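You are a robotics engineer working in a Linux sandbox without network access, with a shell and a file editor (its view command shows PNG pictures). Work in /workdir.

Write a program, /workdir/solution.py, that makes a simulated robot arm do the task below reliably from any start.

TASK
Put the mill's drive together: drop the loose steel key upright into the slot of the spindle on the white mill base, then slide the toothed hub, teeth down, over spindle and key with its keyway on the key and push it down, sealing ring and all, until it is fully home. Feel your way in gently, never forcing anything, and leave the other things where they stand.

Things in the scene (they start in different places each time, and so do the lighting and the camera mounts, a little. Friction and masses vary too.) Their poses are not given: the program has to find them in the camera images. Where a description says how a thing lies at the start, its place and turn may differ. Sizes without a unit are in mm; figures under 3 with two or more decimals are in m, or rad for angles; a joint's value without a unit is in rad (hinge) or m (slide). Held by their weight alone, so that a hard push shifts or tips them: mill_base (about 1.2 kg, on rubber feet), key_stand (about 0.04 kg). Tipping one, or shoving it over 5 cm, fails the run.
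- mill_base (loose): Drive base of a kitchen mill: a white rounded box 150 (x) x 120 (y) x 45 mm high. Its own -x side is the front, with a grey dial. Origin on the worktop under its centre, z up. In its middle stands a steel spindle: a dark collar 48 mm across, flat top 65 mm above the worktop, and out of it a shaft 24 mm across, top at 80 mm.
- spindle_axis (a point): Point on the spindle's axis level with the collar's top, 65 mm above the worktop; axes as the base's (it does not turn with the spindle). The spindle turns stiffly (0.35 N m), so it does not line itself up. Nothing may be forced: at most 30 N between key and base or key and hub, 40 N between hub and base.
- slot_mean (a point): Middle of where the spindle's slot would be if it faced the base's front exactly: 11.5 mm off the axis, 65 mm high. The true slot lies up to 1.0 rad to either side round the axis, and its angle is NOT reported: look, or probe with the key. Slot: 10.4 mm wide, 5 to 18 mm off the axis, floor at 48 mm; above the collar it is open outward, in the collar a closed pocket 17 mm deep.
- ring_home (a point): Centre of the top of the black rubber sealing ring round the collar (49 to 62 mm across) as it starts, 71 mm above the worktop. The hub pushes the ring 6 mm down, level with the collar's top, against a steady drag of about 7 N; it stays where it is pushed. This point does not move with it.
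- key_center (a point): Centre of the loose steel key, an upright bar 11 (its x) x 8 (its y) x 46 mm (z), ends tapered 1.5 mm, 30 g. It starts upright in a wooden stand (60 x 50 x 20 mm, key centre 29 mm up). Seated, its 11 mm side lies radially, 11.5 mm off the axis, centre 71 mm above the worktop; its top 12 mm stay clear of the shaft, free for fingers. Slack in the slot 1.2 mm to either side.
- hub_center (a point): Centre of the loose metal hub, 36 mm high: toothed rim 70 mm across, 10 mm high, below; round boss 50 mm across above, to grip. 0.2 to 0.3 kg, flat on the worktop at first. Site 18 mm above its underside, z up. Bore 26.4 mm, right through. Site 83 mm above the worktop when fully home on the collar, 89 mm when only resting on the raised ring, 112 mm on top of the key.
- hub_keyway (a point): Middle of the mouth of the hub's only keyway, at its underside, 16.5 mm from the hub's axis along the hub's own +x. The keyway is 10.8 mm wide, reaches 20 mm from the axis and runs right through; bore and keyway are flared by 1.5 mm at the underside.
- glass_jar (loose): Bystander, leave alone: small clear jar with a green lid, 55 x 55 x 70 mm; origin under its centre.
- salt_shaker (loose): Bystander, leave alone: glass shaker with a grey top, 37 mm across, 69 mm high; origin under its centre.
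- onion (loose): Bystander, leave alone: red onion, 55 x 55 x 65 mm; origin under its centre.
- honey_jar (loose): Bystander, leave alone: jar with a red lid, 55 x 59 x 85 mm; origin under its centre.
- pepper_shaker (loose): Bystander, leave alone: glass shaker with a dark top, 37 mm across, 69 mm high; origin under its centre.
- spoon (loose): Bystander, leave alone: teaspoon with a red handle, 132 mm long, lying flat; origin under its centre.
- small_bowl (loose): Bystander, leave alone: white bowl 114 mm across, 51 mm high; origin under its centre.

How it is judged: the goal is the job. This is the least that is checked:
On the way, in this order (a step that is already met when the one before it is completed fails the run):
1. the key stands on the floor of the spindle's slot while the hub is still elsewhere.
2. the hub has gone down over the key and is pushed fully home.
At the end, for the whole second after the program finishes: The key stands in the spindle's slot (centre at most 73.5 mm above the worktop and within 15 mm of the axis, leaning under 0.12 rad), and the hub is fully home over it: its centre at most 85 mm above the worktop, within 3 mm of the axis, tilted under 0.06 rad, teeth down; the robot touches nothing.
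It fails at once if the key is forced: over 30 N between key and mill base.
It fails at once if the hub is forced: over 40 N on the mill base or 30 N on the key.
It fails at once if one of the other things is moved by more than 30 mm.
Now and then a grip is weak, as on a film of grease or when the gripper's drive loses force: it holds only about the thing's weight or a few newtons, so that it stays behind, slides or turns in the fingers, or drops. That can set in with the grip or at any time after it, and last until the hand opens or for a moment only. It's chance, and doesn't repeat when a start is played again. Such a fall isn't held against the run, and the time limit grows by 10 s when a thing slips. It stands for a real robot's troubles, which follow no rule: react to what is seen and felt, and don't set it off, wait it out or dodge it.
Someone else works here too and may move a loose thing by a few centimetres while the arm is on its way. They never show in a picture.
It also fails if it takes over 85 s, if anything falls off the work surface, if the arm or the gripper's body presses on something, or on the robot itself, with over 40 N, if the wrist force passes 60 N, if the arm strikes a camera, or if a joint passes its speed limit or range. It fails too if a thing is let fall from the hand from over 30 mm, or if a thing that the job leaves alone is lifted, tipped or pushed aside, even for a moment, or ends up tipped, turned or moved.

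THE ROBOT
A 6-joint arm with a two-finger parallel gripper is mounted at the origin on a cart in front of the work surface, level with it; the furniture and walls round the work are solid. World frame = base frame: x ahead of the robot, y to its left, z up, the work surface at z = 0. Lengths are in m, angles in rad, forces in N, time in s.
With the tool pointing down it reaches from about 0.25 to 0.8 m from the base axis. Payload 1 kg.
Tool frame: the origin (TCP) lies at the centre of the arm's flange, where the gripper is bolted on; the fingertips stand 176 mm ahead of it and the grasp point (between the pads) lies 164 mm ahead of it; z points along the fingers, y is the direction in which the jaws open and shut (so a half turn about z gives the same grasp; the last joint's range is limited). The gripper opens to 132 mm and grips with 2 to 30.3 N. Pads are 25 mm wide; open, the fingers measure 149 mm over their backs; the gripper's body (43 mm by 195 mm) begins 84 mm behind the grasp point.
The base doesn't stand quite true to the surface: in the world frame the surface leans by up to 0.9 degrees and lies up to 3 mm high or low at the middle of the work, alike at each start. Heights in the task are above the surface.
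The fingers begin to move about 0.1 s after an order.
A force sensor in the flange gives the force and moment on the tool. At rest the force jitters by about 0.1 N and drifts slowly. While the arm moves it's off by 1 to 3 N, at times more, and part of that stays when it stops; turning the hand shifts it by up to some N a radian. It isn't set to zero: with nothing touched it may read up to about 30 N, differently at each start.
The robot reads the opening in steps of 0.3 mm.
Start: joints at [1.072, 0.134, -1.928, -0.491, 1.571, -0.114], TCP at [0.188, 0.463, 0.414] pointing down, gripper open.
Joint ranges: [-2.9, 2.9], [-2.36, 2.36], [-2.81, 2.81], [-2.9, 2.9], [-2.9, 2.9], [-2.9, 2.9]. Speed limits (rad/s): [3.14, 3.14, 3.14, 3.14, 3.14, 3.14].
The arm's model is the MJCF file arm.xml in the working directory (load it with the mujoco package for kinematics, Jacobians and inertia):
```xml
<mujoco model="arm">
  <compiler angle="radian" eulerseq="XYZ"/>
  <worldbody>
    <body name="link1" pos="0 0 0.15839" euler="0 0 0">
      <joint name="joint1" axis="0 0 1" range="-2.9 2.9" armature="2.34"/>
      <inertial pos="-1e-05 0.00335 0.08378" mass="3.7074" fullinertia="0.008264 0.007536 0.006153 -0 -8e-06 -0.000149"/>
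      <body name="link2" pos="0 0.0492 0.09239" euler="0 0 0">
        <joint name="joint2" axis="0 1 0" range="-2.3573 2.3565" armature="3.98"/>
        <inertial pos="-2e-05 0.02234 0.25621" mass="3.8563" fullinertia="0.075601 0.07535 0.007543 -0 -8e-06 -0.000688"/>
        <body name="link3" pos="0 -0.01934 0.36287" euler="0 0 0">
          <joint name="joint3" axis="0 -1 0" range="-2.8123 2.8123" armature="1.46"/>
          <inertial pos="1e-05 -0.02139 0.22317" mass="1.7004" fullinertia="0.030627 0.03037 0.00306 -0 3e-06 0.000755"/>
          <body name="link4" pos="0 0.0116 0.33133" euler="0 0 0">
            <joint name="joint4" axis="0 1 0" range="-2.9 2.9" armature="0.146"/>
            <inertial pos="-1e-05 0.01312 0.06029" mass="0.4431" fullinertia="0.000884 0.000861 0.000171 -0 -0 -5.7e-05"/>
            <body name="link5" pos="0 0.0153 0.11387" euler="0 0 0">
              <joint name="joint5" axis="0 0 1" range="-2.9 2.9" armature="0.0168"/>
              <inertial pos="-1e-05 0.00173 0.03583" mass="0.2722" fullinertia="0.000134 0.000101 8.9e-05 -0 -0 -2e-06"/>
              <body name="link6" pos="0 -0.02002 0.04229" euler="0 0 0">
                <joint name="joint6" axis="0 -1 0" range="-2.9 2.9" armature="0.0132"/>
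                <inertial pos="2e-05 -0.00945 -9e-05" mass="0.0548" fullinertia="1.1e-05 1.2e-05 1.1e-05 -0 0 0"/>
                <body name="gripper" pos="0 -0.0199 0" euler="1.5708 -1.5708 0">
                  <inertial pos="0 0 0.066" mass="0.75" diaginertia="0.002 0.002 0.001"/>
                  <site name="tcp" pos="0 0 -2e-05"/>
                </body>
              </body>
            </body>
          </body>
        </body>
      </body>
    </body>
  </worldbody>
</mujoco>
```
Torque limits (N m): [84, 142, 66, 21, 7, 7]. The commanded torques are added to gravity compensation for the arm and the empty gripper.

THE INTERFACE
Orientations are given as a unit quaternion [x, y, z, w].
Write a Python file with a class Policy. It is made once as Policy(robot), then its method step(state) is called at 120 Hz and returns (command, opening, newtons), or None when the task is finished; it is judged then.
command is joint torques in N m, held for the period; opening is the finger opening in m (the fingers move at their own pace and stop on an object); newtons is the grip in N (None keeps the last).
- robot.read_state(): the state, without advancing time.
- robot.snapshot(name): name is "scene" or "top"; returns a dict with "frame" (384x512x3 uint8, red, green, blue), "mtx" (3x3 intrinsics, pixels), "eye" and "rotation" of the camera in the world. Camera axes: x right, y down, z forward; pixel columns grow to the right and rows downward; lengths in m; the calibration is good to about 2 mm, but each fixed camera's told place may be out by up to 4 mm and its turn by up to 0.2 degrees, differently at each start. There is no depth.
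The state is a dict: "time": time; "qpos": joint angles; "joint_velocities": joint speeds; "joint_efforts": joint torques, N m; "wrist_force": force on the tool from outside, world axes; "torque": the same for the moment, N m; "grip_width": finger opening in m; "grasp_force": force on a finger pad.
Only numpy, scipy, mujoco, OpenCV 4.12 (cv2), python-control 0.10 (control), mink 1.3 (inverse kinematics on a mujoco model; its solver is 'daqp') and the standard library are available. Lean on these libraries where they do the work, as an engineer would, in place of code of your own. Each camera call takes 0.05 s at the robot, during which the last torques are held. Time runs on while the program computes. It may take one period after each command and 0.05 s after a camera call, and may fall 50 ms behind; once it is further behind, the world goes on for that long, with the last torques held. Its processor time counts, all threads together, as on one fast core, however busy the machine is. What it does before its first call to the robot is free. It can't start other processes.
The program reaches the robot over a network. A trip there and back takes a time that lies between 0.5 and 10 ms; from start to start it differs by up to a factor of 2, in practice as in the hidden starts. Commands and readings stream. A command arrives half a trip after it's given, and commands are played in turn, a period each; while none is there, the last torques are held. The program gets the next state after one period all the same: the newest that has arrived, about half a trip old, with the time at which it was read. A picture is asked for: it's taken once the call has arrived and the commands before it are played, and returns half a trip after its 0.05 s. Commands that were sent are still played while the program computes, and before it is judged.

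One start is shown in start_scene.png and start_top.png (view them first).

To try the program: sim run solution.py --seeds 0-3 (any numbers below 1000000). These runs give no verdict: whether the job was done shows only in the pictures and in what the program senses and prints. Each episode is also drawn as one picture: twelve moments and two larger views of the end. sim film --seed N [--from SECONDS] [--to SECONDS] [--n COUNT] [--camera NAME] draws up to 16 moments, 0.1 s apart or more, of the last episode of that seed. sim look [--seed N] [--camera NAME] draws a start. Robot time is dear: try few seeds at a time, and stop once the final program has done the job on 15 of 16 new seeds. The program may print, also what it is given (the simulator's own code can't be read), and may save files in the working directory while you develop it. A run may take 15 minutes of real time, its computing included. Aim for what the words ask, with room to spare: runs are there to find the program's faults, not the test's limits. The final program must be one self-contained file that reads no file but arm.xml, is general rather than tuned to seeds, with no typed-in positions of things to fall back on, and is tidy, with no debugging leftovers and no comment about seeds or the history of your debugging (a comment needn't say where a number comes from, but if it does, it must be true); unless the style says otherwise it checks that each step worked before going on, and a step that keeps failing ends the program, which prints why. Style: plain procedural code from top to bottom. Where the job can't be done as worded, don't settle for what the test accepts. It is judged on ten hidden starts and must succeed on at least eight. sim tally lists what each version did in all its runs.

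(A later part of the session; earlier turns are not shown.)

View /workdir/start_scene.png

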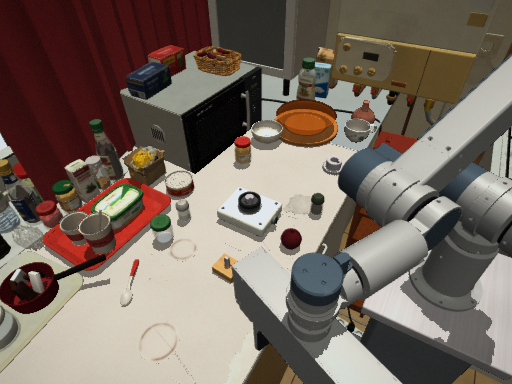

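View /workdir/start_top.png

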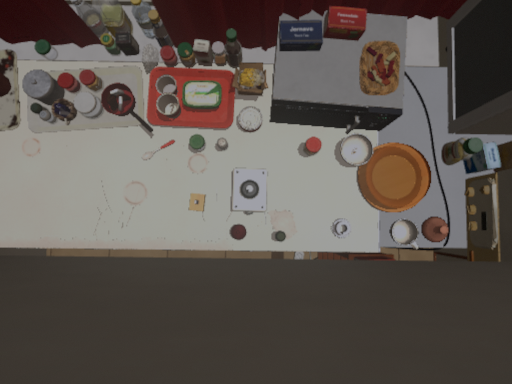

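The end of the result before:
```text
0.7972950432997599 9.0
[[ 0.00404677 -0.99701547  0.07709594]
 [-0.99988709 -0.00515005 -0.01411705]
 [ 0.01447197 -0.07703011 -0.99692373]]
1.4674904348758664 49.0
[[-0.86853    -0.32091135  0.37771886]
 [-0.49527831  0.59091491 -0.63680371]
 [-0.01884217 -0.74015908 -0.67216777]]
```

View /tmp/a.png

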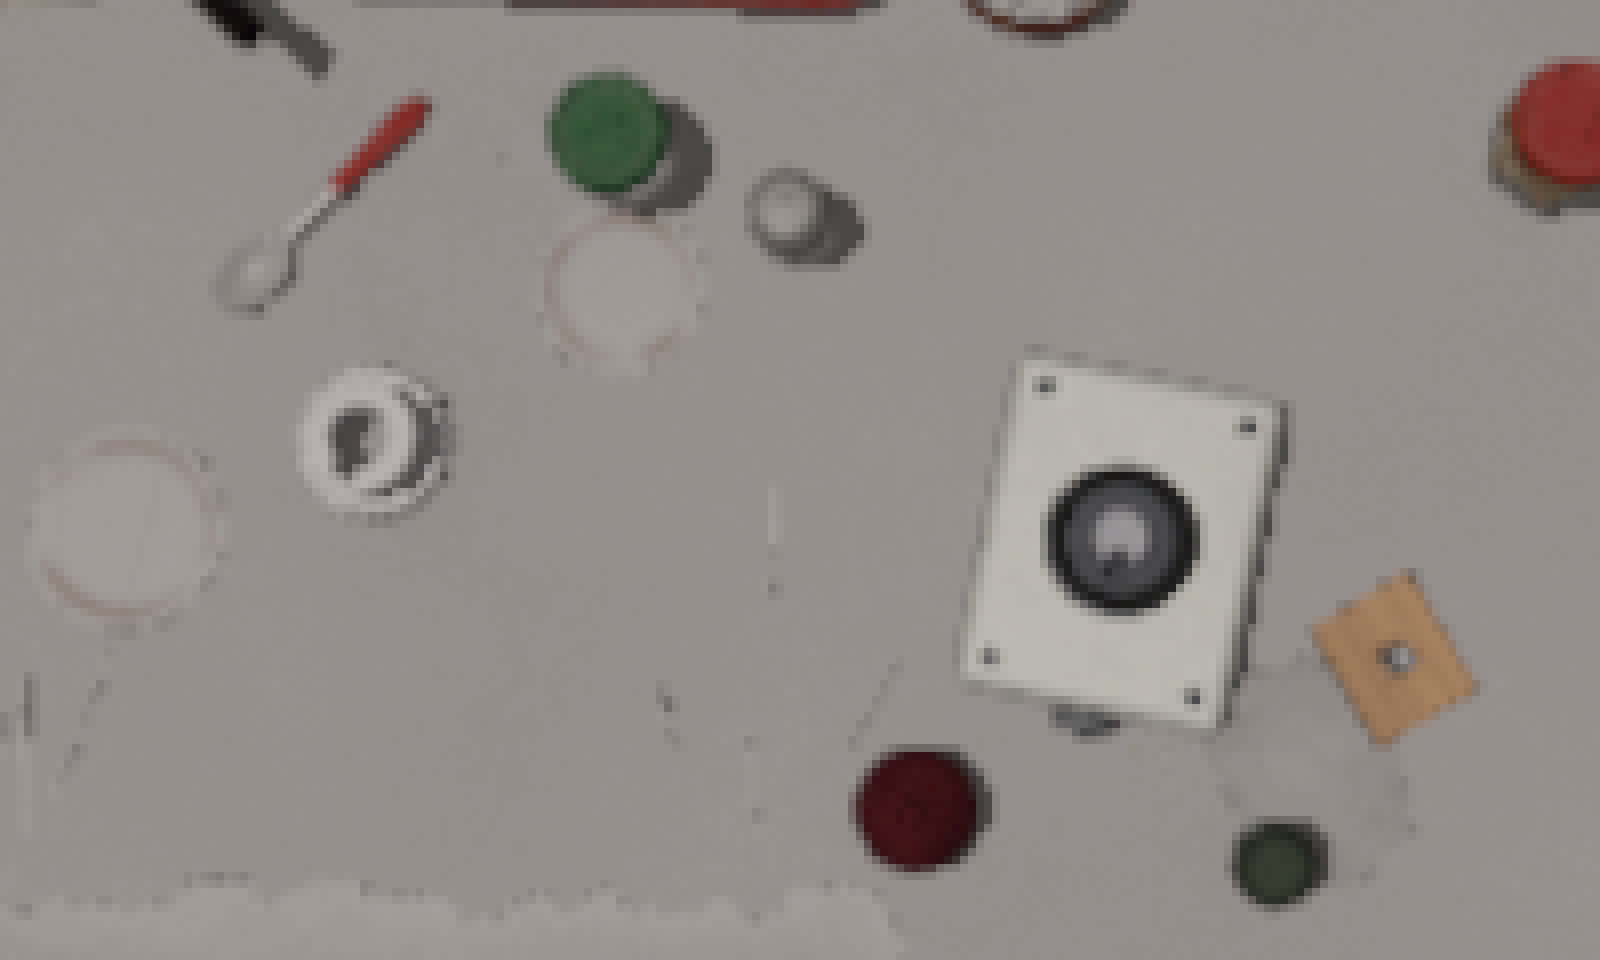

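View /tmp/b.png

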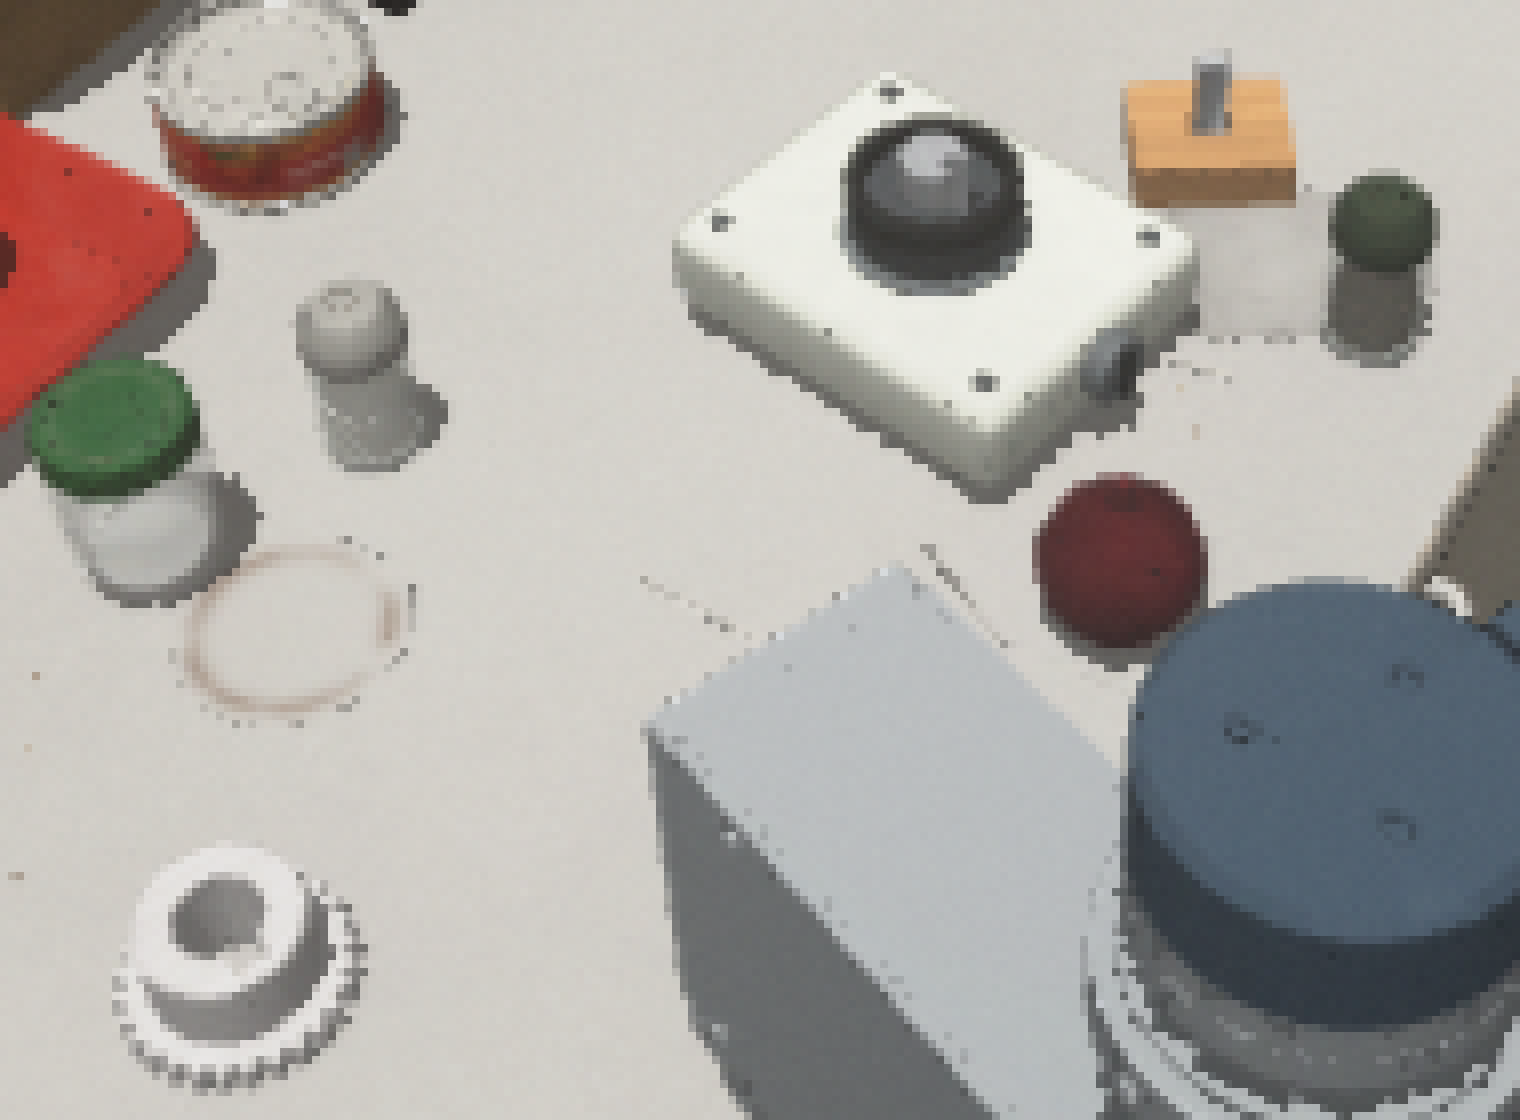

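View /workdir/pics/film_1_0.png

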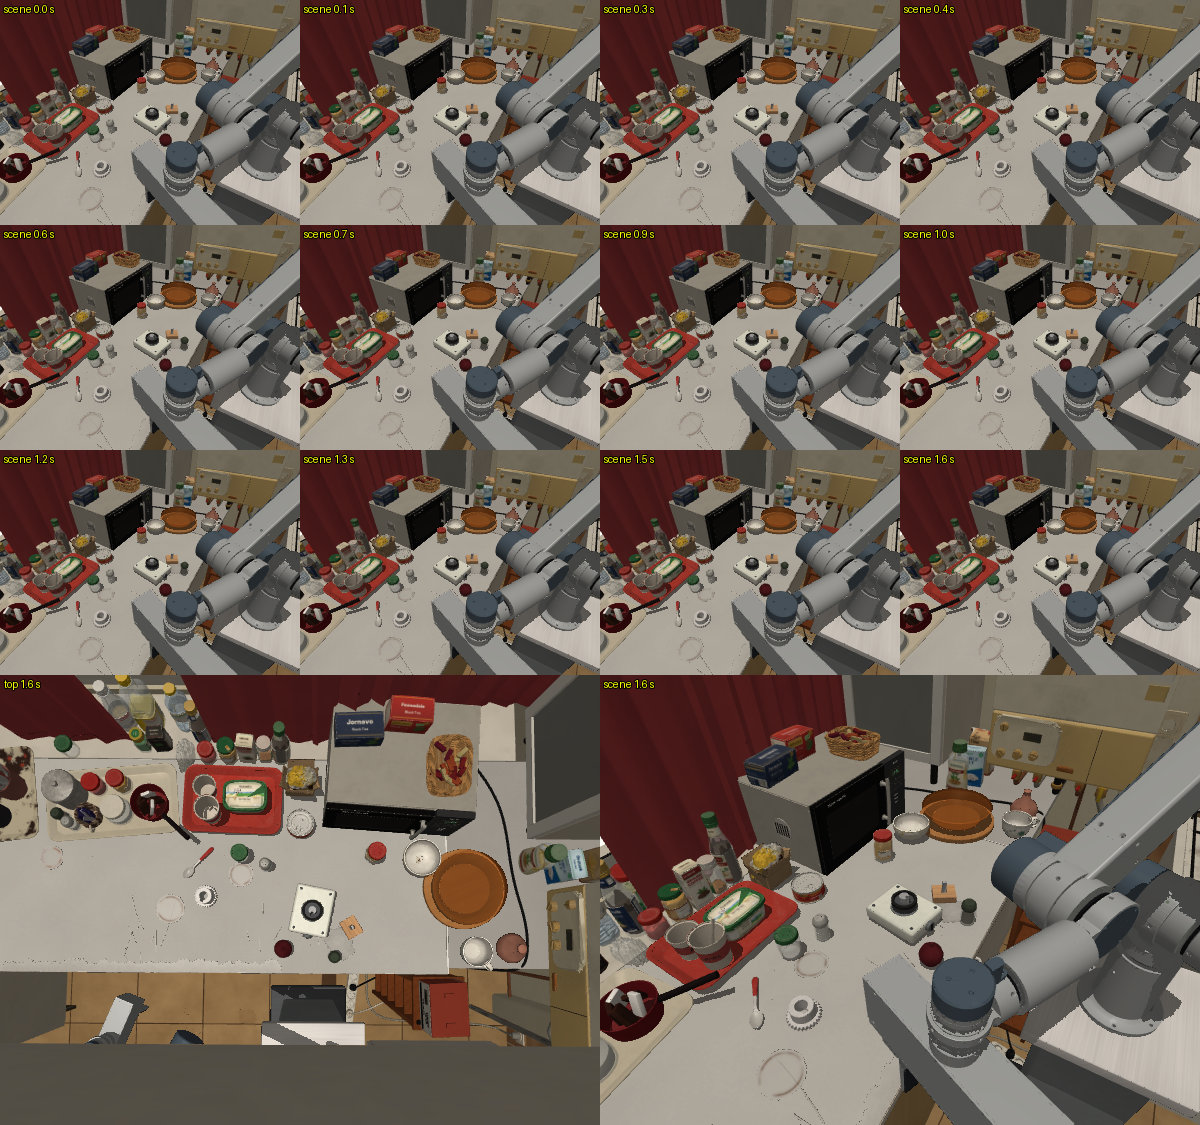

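```bash
cd /workdir; cat > dev/probe1.py <<'E'
import numpy as np, pickle, mujoco
from scipy.spatial.transform import Rotation as Rot
m=mujoco.MjModel.from_xml_path('arm.xml'); m.opt.gravity[:]=0; d=mujoco.MjData(m)
DT=1/120
def fk(q,v=None):
    d.qpos[:]=q; d.qvel[:]=0 if v is None else v; mujoco.mj_forward(m,d)
    R=d.site_xmat[0].reshape(3,3).copy(); p=d.site_xpos[0]+0.176*R[:,2]
    J=np.zeros((6,6)); mujoco.mj_jac(m,d,J[:3],J[3:],p,m.site_bodyid[0]); return p,R,J
def down(y): return Rot.from_euler('z',y).as_matrix()@np.diag([1.,-1,-1])
def ik(p,R,q):
    for _ in range(3):
        p0,R0,J=fk(q); q=q+np.linalg.solve(J,np.r_[p-p0,Rot.from_matrix(R@R0.T).as_rotvec()])
    return q
class Policy:
    def __init__(s,r):
        s.r=r; s.g=s.run(); s.log=[]; s.pics=[]; s.open=0.132; s.I=np.zeros(6); s.M=np.zeros((6,6))
    def step(s,st):
        s.st=st
        return next(s.g,None)
    def tick(s):
        st=s.st; qn=ik(s.p,s.R,s.qd); vd=(qn-s.qd)/DT; ad=(vd-s.vd)/DT; s.qd=qn; s.vd=vd
        q,v=st['qpos'],st['joint_velocities']; fk(q,v)
        M=np.array([ (lambda r,e:(mujoco.mj_mulM(m,d,r,e),r)[1])(np.zeros(6),e) for e in np.eye(6)])
        e=qn-2*DT*vd-q; w=22
        s.I+=M@e*w*w*3*DT
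        tau=M@(ad+w*w*e+1.6*w*(vd-v))+d.qfrc_bias+s.I
        s.log.append(np.r_[st['time'],q,v,st['joint_efforts'],st['wrist_force'],st['torque'],st['grip_width'],st['grasp_force'],qn,tau,s.open])
        return tau,s.open,10
    def move(s,p,yaw,T):
        p0,y0=s.p.copy(),s.yaw; n=int(T/DT)
        for i in range(1,n+1):
            u=i/n; u=u**3*(10-15*u+6*u*u)
            s.p=p0+u*(np.array(p)-p0); s.yaw=y0+u*(yaw-y0); s.R=down(s.yaw); yield s.tick()
    def wait(s,T):
        for i in range(int(T/DT)): yield s.tick()
    def snap(s):
        s.pics.append((s.st['qpos'],s.st['grip_width'],s.r.snapshot('top'),s.r.snapshot('scene')))
    def run(s):
        s.qd=s.st['qpos'].copy(); s.vd=np.zeros(6); s.p,s.R,_=fk(s.qd); s.yaw=np.arctan2(s.R[1,0],s.R[0,0]); print(s.p,s.R,s.yaw)
        s.R=down(s.yaw); s.qd=ik(s.p,s.R,s.qd); y0=s.yaw
        s.snap()
        yield from s.move([0.33,0.3,0.2],y0,1.2)
        yield from s.move([0.46,0.1,0.12],y0-0.8,1.4); yield from s.wait(0.7); s.snap()
        s.open=0.03
        for dd in ([0.02,0,0],[-0.02,0,0],[0,0.02,0],[0,-0.02,0],[0,0,-0.02],[0,0,0.02]):
            yield from s.move(s.p+dd,s.yaw,1.3); yield from s.wait(0.3)
        s.snap()
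        yield from s.move(s.p,s.yaw-1.57,1.2); yield from s.wait(0.4); s.snap()
        s.open=0.0
        yield from s.move([0.30,0.32,0.36],s.yaw+1.0,1.6); yield from s.wait(0.5); s.snap()
        pickle.dump((np.array(s.log),s.pics),open('data/p1.pkl','wb'))
E
sim run dev/probe1.py --seeds 0; python -c "import matplotlib; print(matplotlib.__version__)"; MUJOCO_GL=osmesa python -c "
import mujoco;print(mujoco.__version__);m=mujoco.MjModel.from_xml_path('arm.xml');r=mujoco.Renderer(m)" 2>&1 | tail -2
```

```text
seed 0: ran (18.46 s)
  peaks (forces smoothed over 0.04 s; joint_speed as a share of its limit): {'wrist_N': 0.7, 'joint_speed': 0.82}
  printed:
    [0.18741847 0.46290104 0.23729308] [[ 3.75372260e-01  9.26873430e-01 -1.14524285e-03]
     [ 9.26871098e-01 -3.75373907e-01 -2.09692577e-03]
     [-2.37347906e-03 -2.74364729e-04 -9.99997146e-01]] 1.1859968148896907
seed 0 drawn, picture: /workdir/pics/film_2_0.png
1 run
3.11.2
                                        ^^^^^^^^^^^^^^^^
AttributeError: 'NoneType' object has no attribute 'glGetError'
```

```bash
cd /workdir; cat > dev/plot1.py <<'E'
import pickle,numpy as np,cv2,sys
import matplotlib; matplotlib.use('Agg'); import matplotlib.pyplot as plt
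sys.path.insert(0,'dev'); from probe1 import fk
L,P=pickle.load(open('data/p1.pkl','rb'))
t=L[:,0];q=L[:,1:7];v=L[:,7:13];ef=L[:,13:19];F=L[:,19:22];T=L[:,22:25];qd=L[:,27:33];tau=L[:,33:39]
f,a=plt.subplots(7,2,figsize=(20,18))
for j in range(6):
    a[j,0].plot(t,tau[:,j]); b=a[j,0].twinx(); b.plot(t,v[:,j],'r',lw=.6); b.set_ylim(-.2,.2); a[j,0].grid()
p=np.array([fk(x)[0] for x in q]);pd=np.array([fk(x)[0] for x in qd])
a[0,1].plot(t,(p-pd)*1e3);a[0,1].set_ylim(-4,4);a[1,1].plot(t,F-F[0]);a[2,1].plot(t,T-T[0]);a[3,1].plot(t,(q-qd)*1e3);a[3,1].set_ylim(-20,20);a[4,1].plot(t,L[:,25]);a[4,1].plot(t,L[:,39]);a[5,1].plot(t,p);a[6,1].plot(t[1:],np.diff(t));a[6,1].set_ylim(0,.02)
for x in a[:,1]:x.grid()
plt.tight_layout();plt.savefig('/tmp/a.png',dpi=90)
cv2.imwrite('/tmp/b.png',np.vstack([np.hstack([x[k]['frame'] for x in P[1:]]) for k in (2,3)])[...,::-1])
E
python dev/plot1.py
```

View /tmp/a.png

View /tmp/b.png

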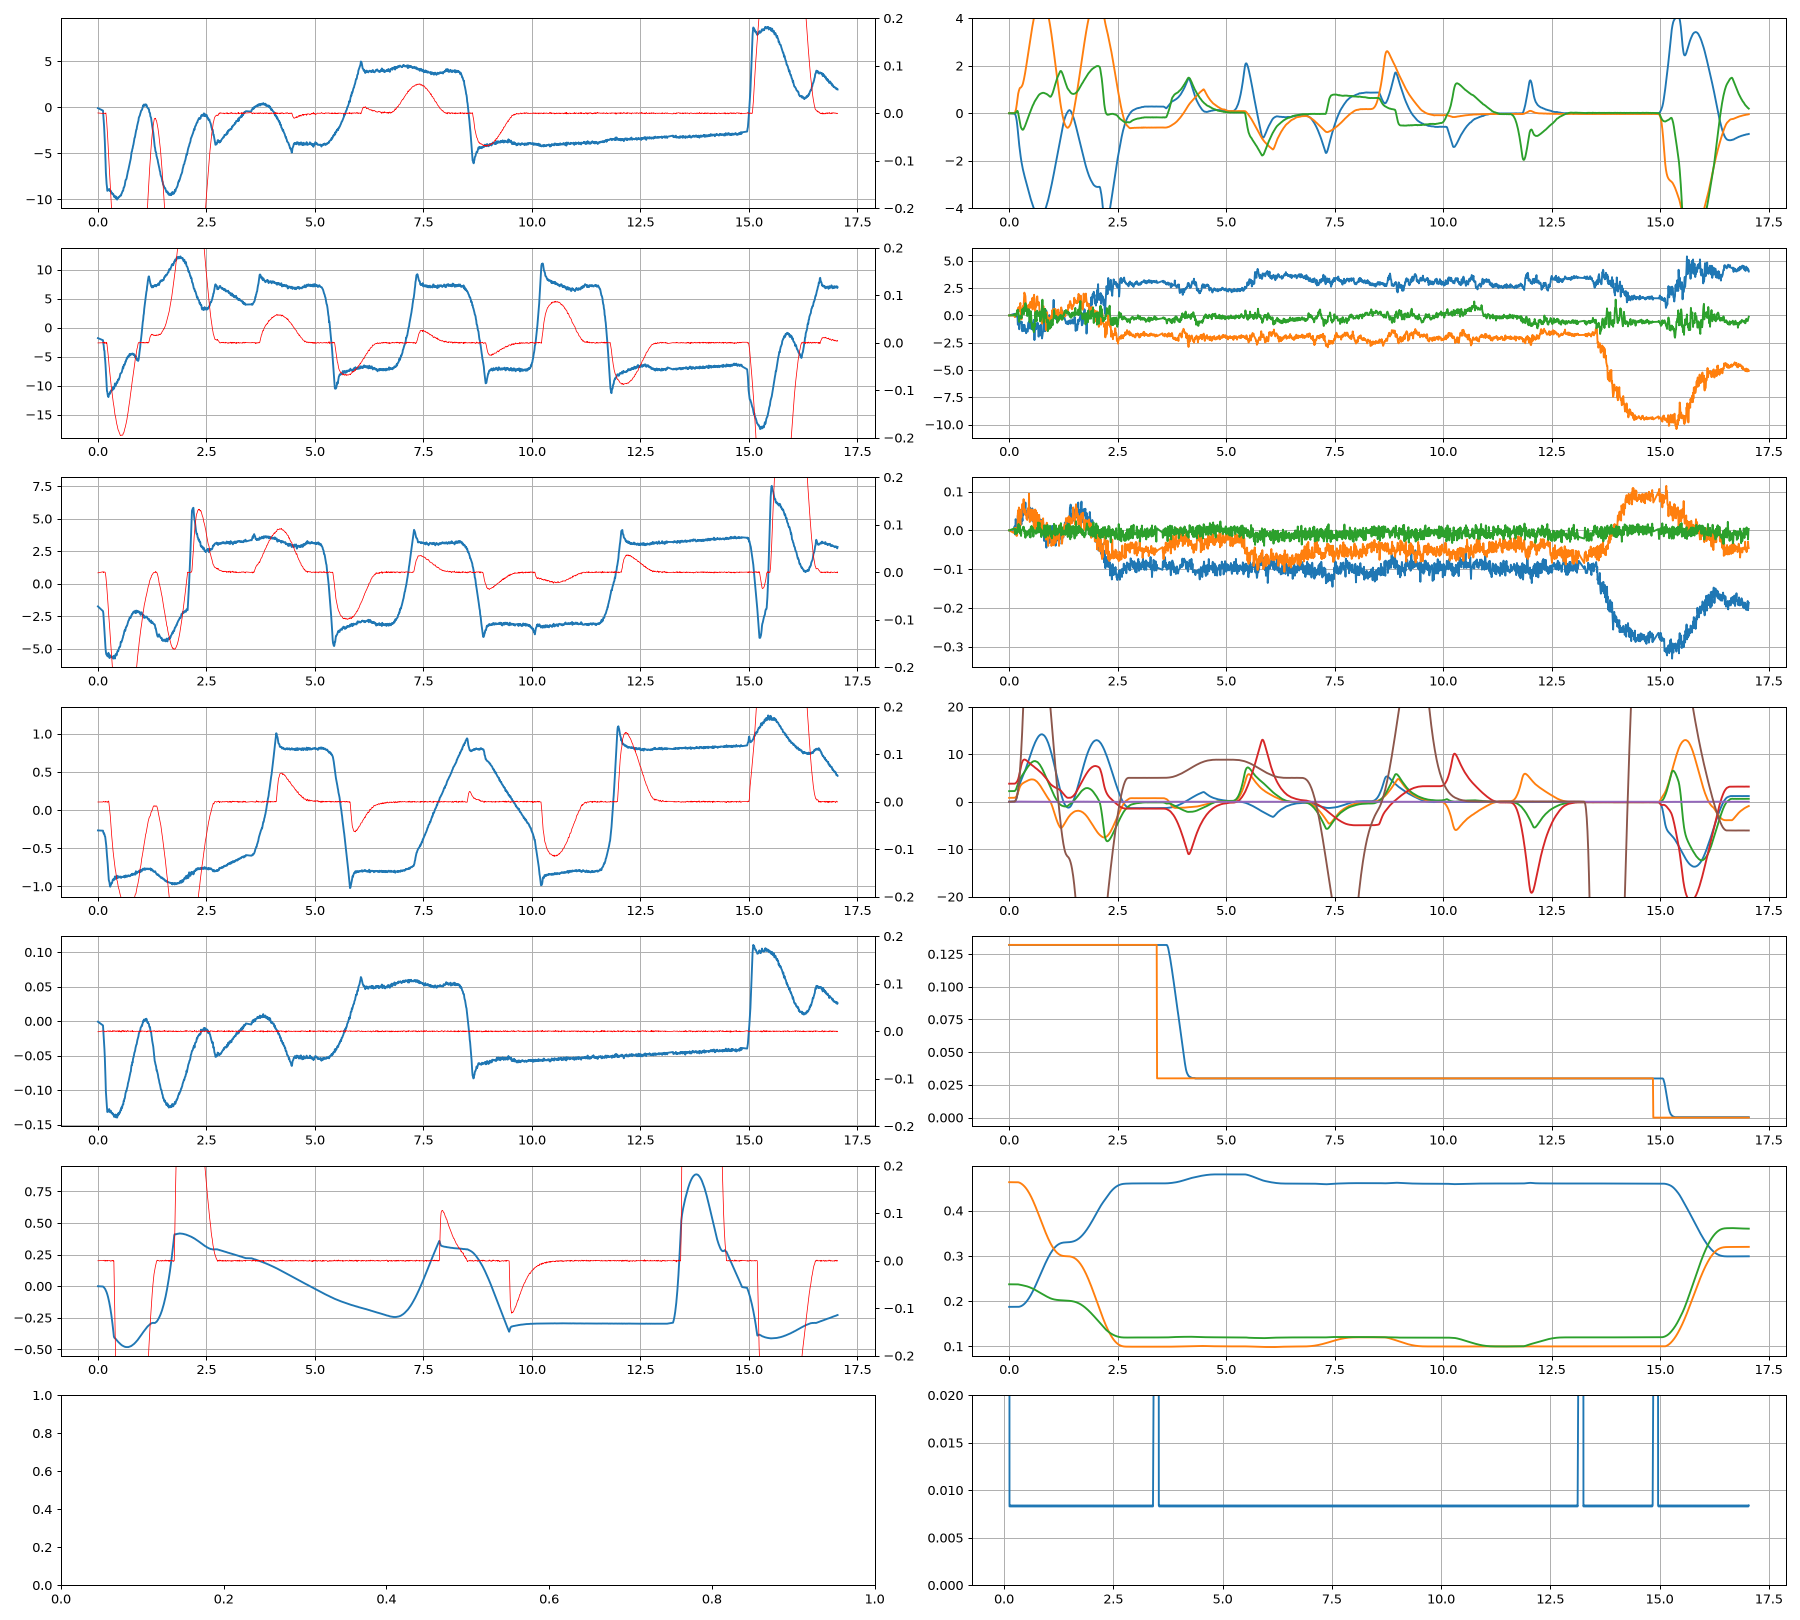

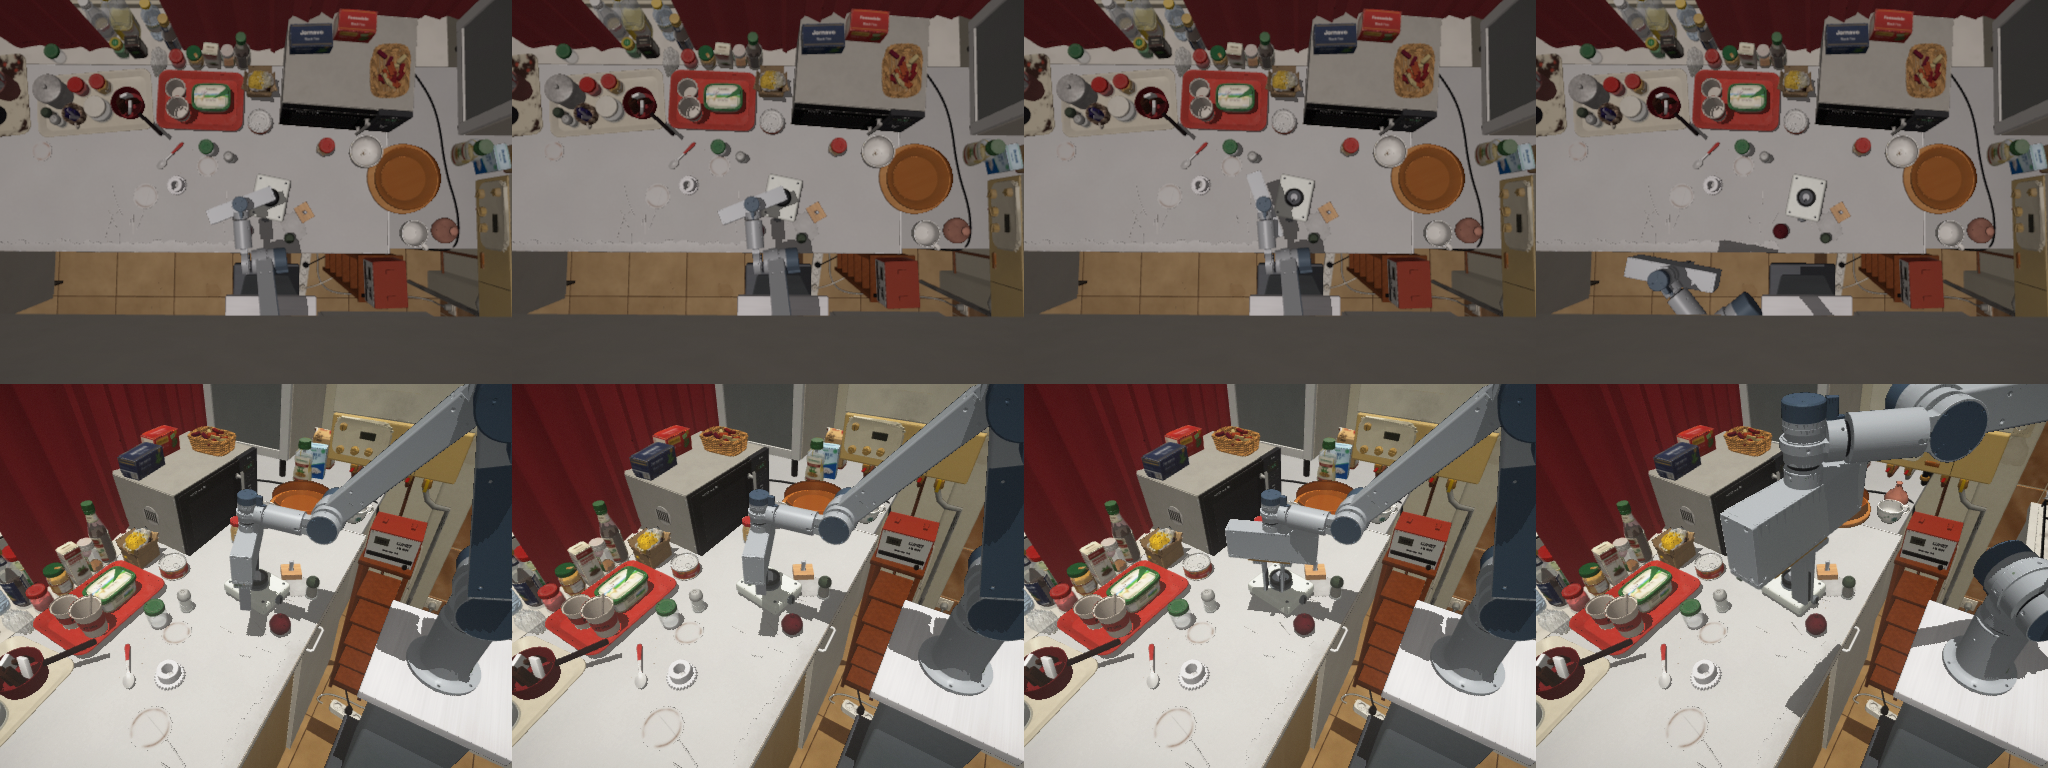

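```bash
cd /workdir; cat > dev/id1.py <<'E'
import pickle,numpy as np,cv2,sys,mujoco
import matplotlib; matplotlib.use('Agg'); import matplotlib.pyplot as plt
from scipy.signal import savgol_filter as sg
sys.path.insert(0,'dev'); from probe1 import fk,m,d
np.set_printoptions(precision=4,suppress=True,linewidth=150)
L,P=pickle.load(open('data/p1.pkl','rb'))
t=L[:,0];q=L[:,1:7];v=L[:,7:13];ef=L[:,13:19];F=L[:,19:22];T=L[:,22:25];qd=L[:,27:33];tau=L[:,33:39]
a=sg(v,9,2,deriv=1,delta=1/120,axis=0)
mg=mujoco.MjModel.from_xml_path('arm.xml');dg=mujoco.MjData(mg)
G=[];ID=[]
for i in range(len(t)):
    dg.qpos[:]=q[i];mujoco.mj_forward(mg,dg);G.append(dg.qfrc_bias.copy())
    d.qpos[:]=q[i];d.qvel[:]=v[i];d.qacc[:]=a[i];mujoco.mj_inverse(m,d);ID.append(d.qfrc_inverse.copy())
G=np.array(G);ID=np.array(ID)
for k in range(5): print(k,((ef-G)[5:]-np.roll(tau,k,0)[5:]).std(0))
print('q noise',q[1400:1500].std(0)*1e3,np.diff(q[1430:1500],axis=0).std(0)*1e3,'v noise',v[1430:1500].std(0))
f,ax=plt.subplots(4,3,figsize=(20,16));ax=ax.ravel()
fr=np.roll(tau,2,0)-ID
for j in range(6): ax[j].plot(v[:,j],fr[:,j],'.',ms=2);ax[j].grid()
s=(t>2.5)&(t<7)
ax[6].plot(t[s],F[s]-F[s][0],lw=.7);ax[7].plot(t[s],T[s]-T[s][0],lw=.7)
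s=(t>5.3)&(t<5.7);ax[8].plot(t[s],v[s,1:3],'.-');ax[8].plot(t[s],np.gradient(q[s,1],t[s]),'k')
s=(t>10)&(t<13.4)
ax[9].plot(t[s],F[s]-F[s][0],lw=.7)
s=(t>4.8)&(t<5.55);ax[10].plot(q[s,1]*1e3,tau[s,1],'.-')
R=np.array([fk(x)[1] for x in q]);Fl=np.einsum('nij,ni->nj',R,F);ax[11].plot(t,Fl)
plt.tight_layout();plt.savefig('/tmp/a.png',dpi=85)
fk(q[500]);M=np.zeros((6,6));
for i in range(6): mujoco.mj_mulM(m,d,M[i],np.eye(6)[i])
print(M)
cv2.imwrite('/tmp/b.png',np.hstack([cv2.resize(P[3][3]['frame'][90:240,190:320],None,fx=6,fy=6,interpolation=cv2.INTER_NEAREST),cv2.resize(P[4][3]['frame'][90:240,180:310],None,fx=6,fy=6,interpolation=cv2.INTER_NEAREST)])[...,::-1])
E
python dev/id1.py
```

View /tmp/a.png

View /tmp/b.png

```text
0 [0.2812 0.4625 0.2344 0.0319 0.0059 0.0704]
1 [0.1964 0.2887 0.1384 0.0226 0.0051 0.0699]
2 [0.1303 0.1334 0.057  0.0172 0.0046 0.0699]
3 [0.1938 0.288  0.1378 0.0234 0.0051 0.0704]
4 [0.2792 0.4632 0.2345 0.0332 0.0058 0.0712]
q noise [ 0.0046 16.623   5.564  24.7135  0.0037  0.0042] [0.0066 0.2063 0.0839 0.3431 0.0054 0.0058] v noise [0.0006 0.025  0.0102 0.0415 0.0007 0.0006]
[[ 2.8579 -0.0732 -0.0284  0.0045  0.0389 -0.001 ]
 [-0.0732  4.8257 -0.2678  0.0952  0.     -0.    ]
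 [-0.0284 -0.2678  1.9023 -0.0996 -0.     -0.    ]
 [ 0.0045  0.0952 -0.0996  0.1848  0.     -0.    ]
 [ 0.0389  0.     -0.      0.      0.0274  0.    ]
 [-0.001  -0.     -0.     -0.      0.      0.0142]]
```

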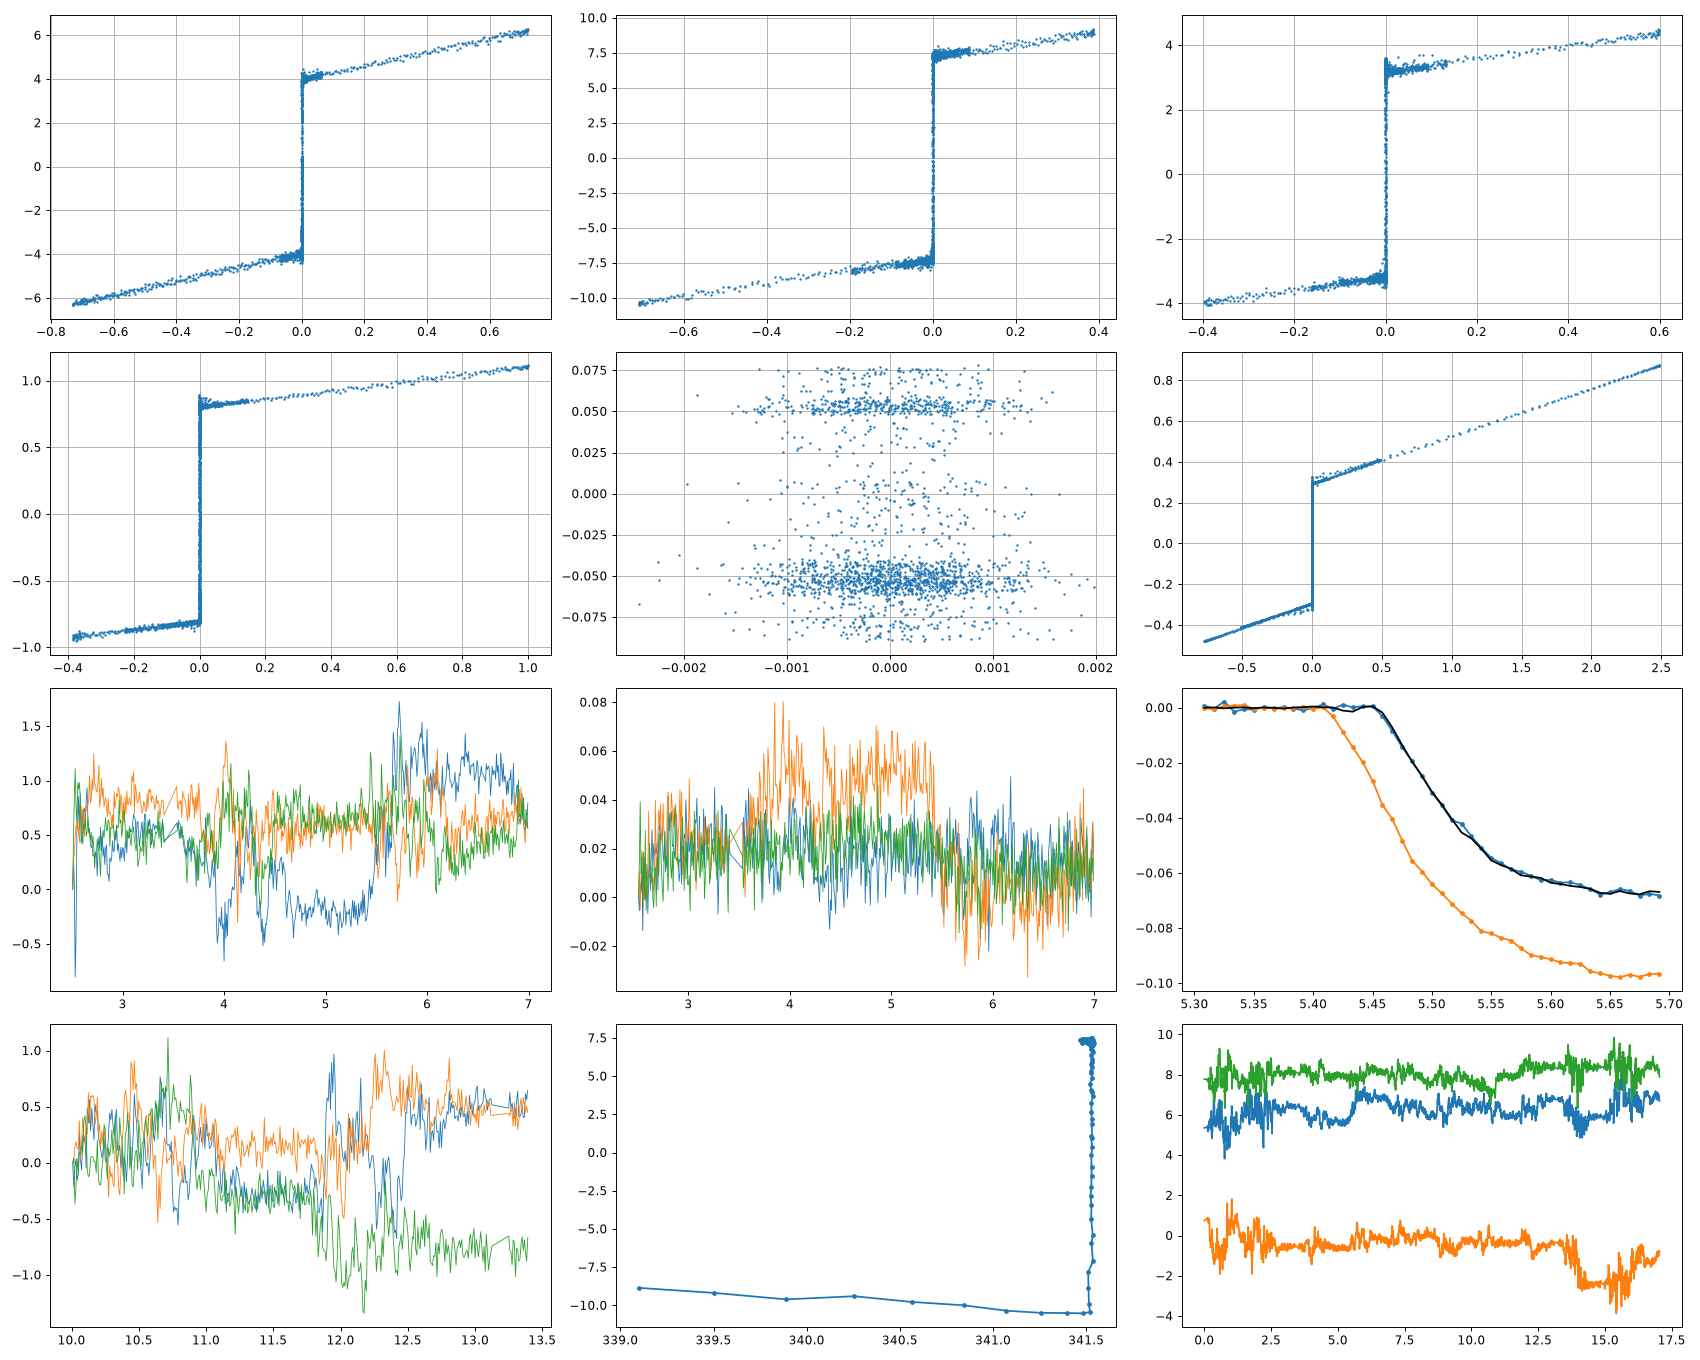

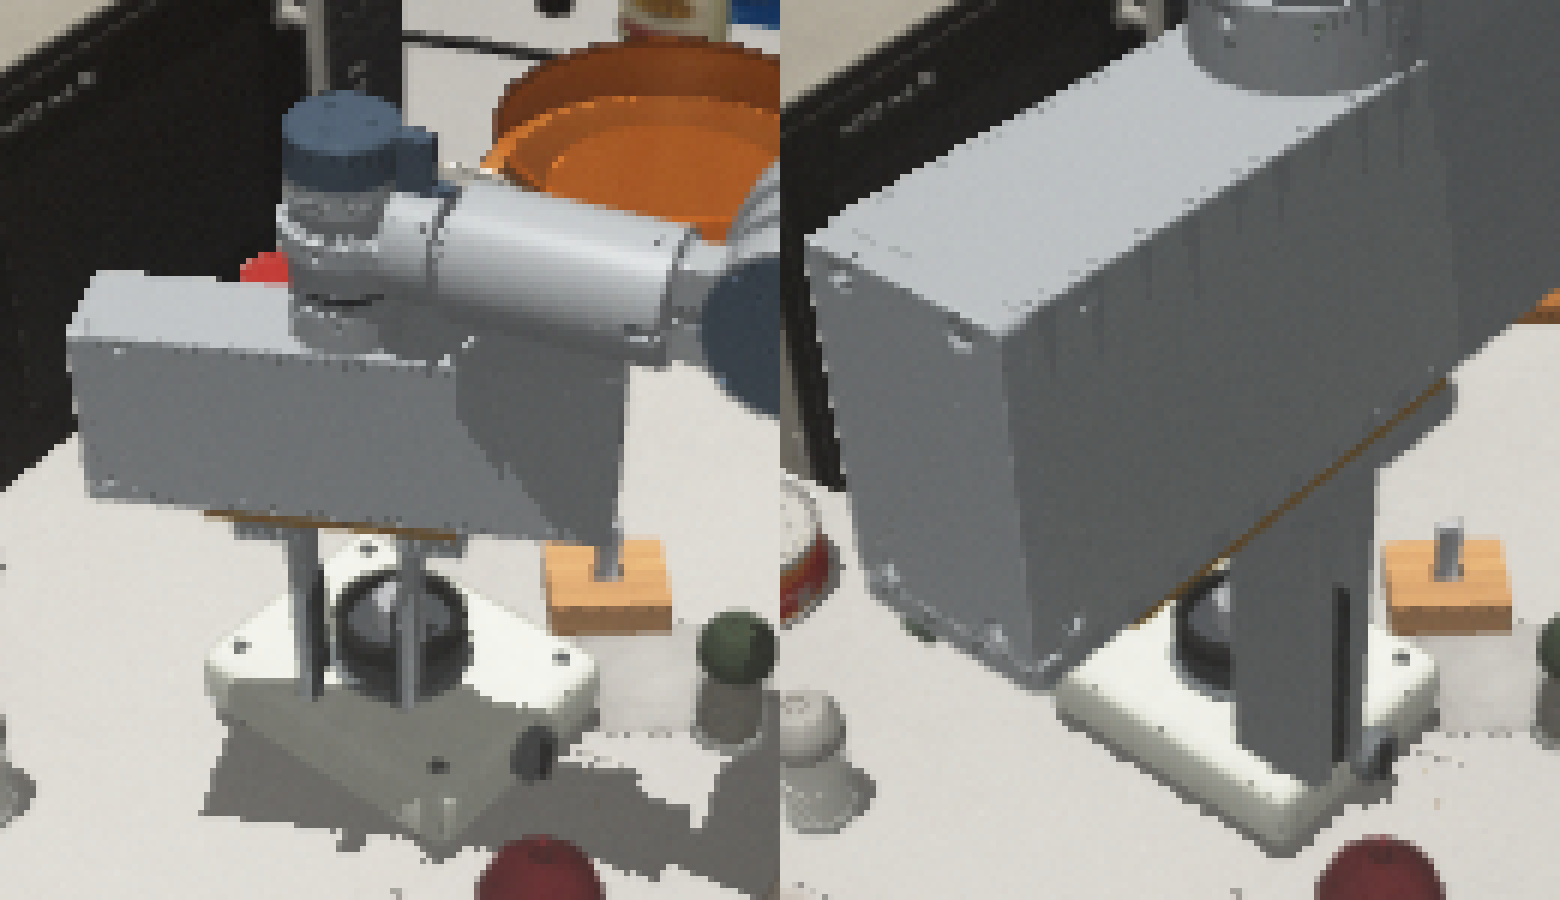

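```bash
cd /workdir; cat > dev/id2.py <<'E'
import pickle,numpy as np,sys,mujoco
sys.path.insert(0,'dev'); from probe1 import fk,m,d
np.set_printoptions(precision=3,suppress=True,linewidth=150)
L,P=pickle.load(open('data/p1.pkl','rb'))
t=L[:,0];q=L[:,1:7];v=L[:,7:13];tau=L[:,33:39]
ID=[]
for i in range(len(t)-1):
    d.qpos[:]=q[i];d.qvel[:]=v[i];d.qacc[:]=(v[i+1]-v[i])*120;mujoco.mj_inverse(m,d);ID.append(d.qfrc_inverse.copy())
ID=np.array(ID)
for j in (0,1,2,3,5):
    k=np.array([i for i in range(5,len(t)-1) if abs(v[i,j])>.004 and v[i,j]*v[i+1,j]>0 and t[i+1]-t[i-4]<.045])
    A=np.c_[tau[k,j],tau[k-1,j],tau[k-2,j],tau[k-3,j],-np.sign(v[k,j]),-v[k,j],np.ones(len(k))]
    print(j,np.linalg.lstsq(A,ID[k,j],rcond=None)[0])
E
python dev/id2.py
cat > dev/ctl.py <<'E'
import numpy as np,sys,mujoco,itertools
sys.path.insert(0,'dev'); from probe1 import fk,ik,down,m,d
np.set_printoptions(precision=2,suppress=True,linewidth=150)
FC=np.array([4.0,7.25,3.17,.8,.3,.295]);FV=np.array([3.1,4.4,2.1,.3,.25,.23]);DT=1/120
def mass(q):
    fk(q);M=np.zeros((6,6))
    for i in range(6): mujoco.mj_mulM(m,d,M[i],np.eye(6)[i])
    return M
q=ik(np.array([.46,.1,.1]),down(.4),np.array([.2,.3,-1.9,-.6,1.57,-.2]));q=ik(np.array([.46,.1,.1]),down(.4),q)
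M=mass(q);Mi=np.linalg.inv(M);J=fk(q)[2];Ji=np.linalg.inv(J)
X=[np.zeros(6)];stops=[]
for dd,T in (([.1,.1,0,0,0,1],1),([0,0,-.05,0,0,0],.7),([.01,0,0,0,0,0],.8),([-.002,0,0,0,0,0],.4),([0,.01,0,0,0,0],.8),([0,-.001,0,0,0,0],.3),([0,0,-.02,0,0,0],2),([0,0,.002,0,0,0],.3)):
    u=np.linspace(0,1,int(T*120))[1:,None];X+=list(X[-1]+u**3*(10-15*u+6*u*u)*np.array(dd));X+=[X[-1]]*30;stops.append(len(X)-1)
Q=np.array(X)@Ji.T
def sim(w,z,share,eps,lam,ki,scale,delay,pred=0,seed=0):
    rng=np.random.default_rng(seed)
    q=np.zeros(6);v=q.copy();I=q.copy();buf=[q.copy()]*12;E=[];vd=q.copy();T=[];pa=q.copy();hist=[Q[0]]*3;vh=[vd]*3
    for k in range(len(Q)):
        vn=(Q[k]-hist[-1])/DT;ad=(vn-vd)/DT;vd=vn;hist.append(Q[k]);vh.append(vd)
        e=hist[-3]-q;ev=vh[-2]*.5+vh[-3]*.5-v+rng.normal(size=6)*6e-4
        I=np.clip(I+ki*np.diag(M)*w*w*e*DT,-.35*FC,.35*FC)
        fb=w*w*e+2*z*w*ev
        tau=M@(ad+fb)+I+FV*vd+share*FC*np.clip((vd+lam*e)/eps,-1,1)
        T.append(tau);E.append(J@e)
        for s in range(4):
            buf.append(tau);ta=buf[-1-delay]-FV*v
            fr=FC*scale*np.where(v==0,1.08,1)
            st=(v==0)&(np.abs(ta)<fr)
            net=ta-fr*np.where(v==0,np.sign(ta),np.sign(v));a=np.zeros(6);f=~st
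            if f.any():a[f]=np.linalg.solve(M[np.ix_(f,f)],net[f])
            v2=v+a*DT/4;v2[v*v2<0]=0;v=v2;q=q+v*DT/4
    E=np.array(E)*1e3;n=np.linalg.norm(E[:,:3],axis=1)
    return np.r_[n[:stops[1]].max(),n[stops[1]:].max(),n[stops[1]:].mean(),n[stops].max(),np.abs(E[stops,5]).max(),np.abs(np.diff(np.array(T)[:,1],2)).mean()]
if __name__=='__main__':
  for w,z,share,eps,lam,ki in [(24,.8,.85,.002,3,3),(24,.8,.85,.004,8,3),(28,.7,.85,.002,3,3),(28,.7,.9,.003,3,5),(28,.7,.8,.001,1,6),(28,.7,.85,.004,4,0),(32,.65,.85,.003,3,4)]:
    print(w,z,share,eps,lam,ki)
    for scale,delay in((1,5),(.8,5),(1.25,5),(1,8),(.8,8)): print('   ',scale,delay,sim(w,z,share,eps,lam,ki,scale,delay))
E
python dev/ctl.py
```

```text
0 [ 0.968  0.045 -0.426  0.419  4.059  2.866  0.01 ]
1 [ 0.945  0.248 -0.321  0.121  7.231  3.692  0.007]
2 [ 0.806  0.152 -0.185  0.236  3.195  1.908  0.   ]
3 [ 0.369  1.131 -0.278 -0.231  0.798  0.289  0.   ]
5 [ 0.299  0.385  0.186 -0.031  0.247  0.195  0.   ]
24 0.8 0.85 0.002 3 3
    1 5 [0.3  0.56 0.26 0.43 1.19 0.26]
    0.8 5 [0.12 0.16 0.08 0.1  0.54 0.27]
    1.25 5 [0.67 1.11 0.4  0.46 4.84 0.25]
    1 8 [0.46 0.57 0.26 0.42 1.21 0.26]
    0.8 8 [0.25 0.24 0.1  0.15 0.74 0.27]
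24 0.8 0.85 0.004 8 3
    1 5 [0.29 0.49 0.25 0.35 1.12 0.25]
    0.8 5 [0.13 0.21 0.1  0.18 0.46 0.25]
    1.25 5 [0.67 1.14 0.38 0.49 4.84 0.24]
    1 8 [0.46 0.54 0.25 0.31 1.18 0.25]
    0.8 8 [0.21 0.27 0.11 0.21 0.74 0.26]
28 0.7 0.85 0.002 3 3
    1 5 [0.24 0.52 0.22 0.34 1.14 0.27]
    0.8 5 [0.1  0.15 0.06 0.09 0.35 0.27]
    1.25 5 [0.61 0.78 0.35 0.44 3.21 0.26]
    1 8 [0.43 0.62 0.21 0.38 1.12 0.27]
    0.8 8 [0.25 0.22 0.08 0.12 0.75 0.28]
28 0.7 0.9 0.003 3 5
    1 5 [0.19 0.56 0.17 0.28 1.85 0.27]
    0.8 5 [0.17 0.31 0.11 0.17 0.38 0.27]
    1.25 5 [0.53 0.75 0.34 0.53 1.99 0.27]
    1 8 [0.31 0.7  0.17 0.27 1.86 0.28]
    0.8 8 [0.28 0.32 0.11 0.16 0.87 0.28]
28 0.7 0.8 0.001 1 6
    1 5 [0.3  0.5  0.19 0.26 1.92 0.29]
    0.8 5 [0.1  0.17 0.03 0.06 0.5  0.29]
    1.25 5 [0.62 0.82 0.33 0.44 4.78 0.28]
    1 8 [0.48 0.62 0.21 0.23 1.84 0.29]
    0.8 8 [0.26 0.38 0.05 0.11 0.72 0.29]
28 0.7 0.85 0.004 4 0
    1 5 [0.24 0.37 0.2  0.31 4.65 0.25]
    0.8 5 [0.1  0.24 0.09 0.24 0.95 0.26]
    1.25 5 [ 0.59  0.85  0.47  0.61 12.14  0.24]
    1 8 [0.34 0.44 0.2  0.3  4.67 0.26]
    0.8 8 [0.13 0.24 0.1  0.24 0.55 0.27]
32 0.65 0.85 0.003 3 4
    1 5 [0.21 0.64 0.2  0.34 1.54 0.28]
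    0.8 5 [0.1  0.27 0.07 0.15 0.26 0.28]
    1.25 5 [0.5  0.65 0.32 0.48 1.18 0.28]
    1 8 [0.36 0.78 0.22 0.35 1.63 0.3 ]
    0.8 8 [0.22 0.26 0.08 0.14 0.99 0.3 ]
```

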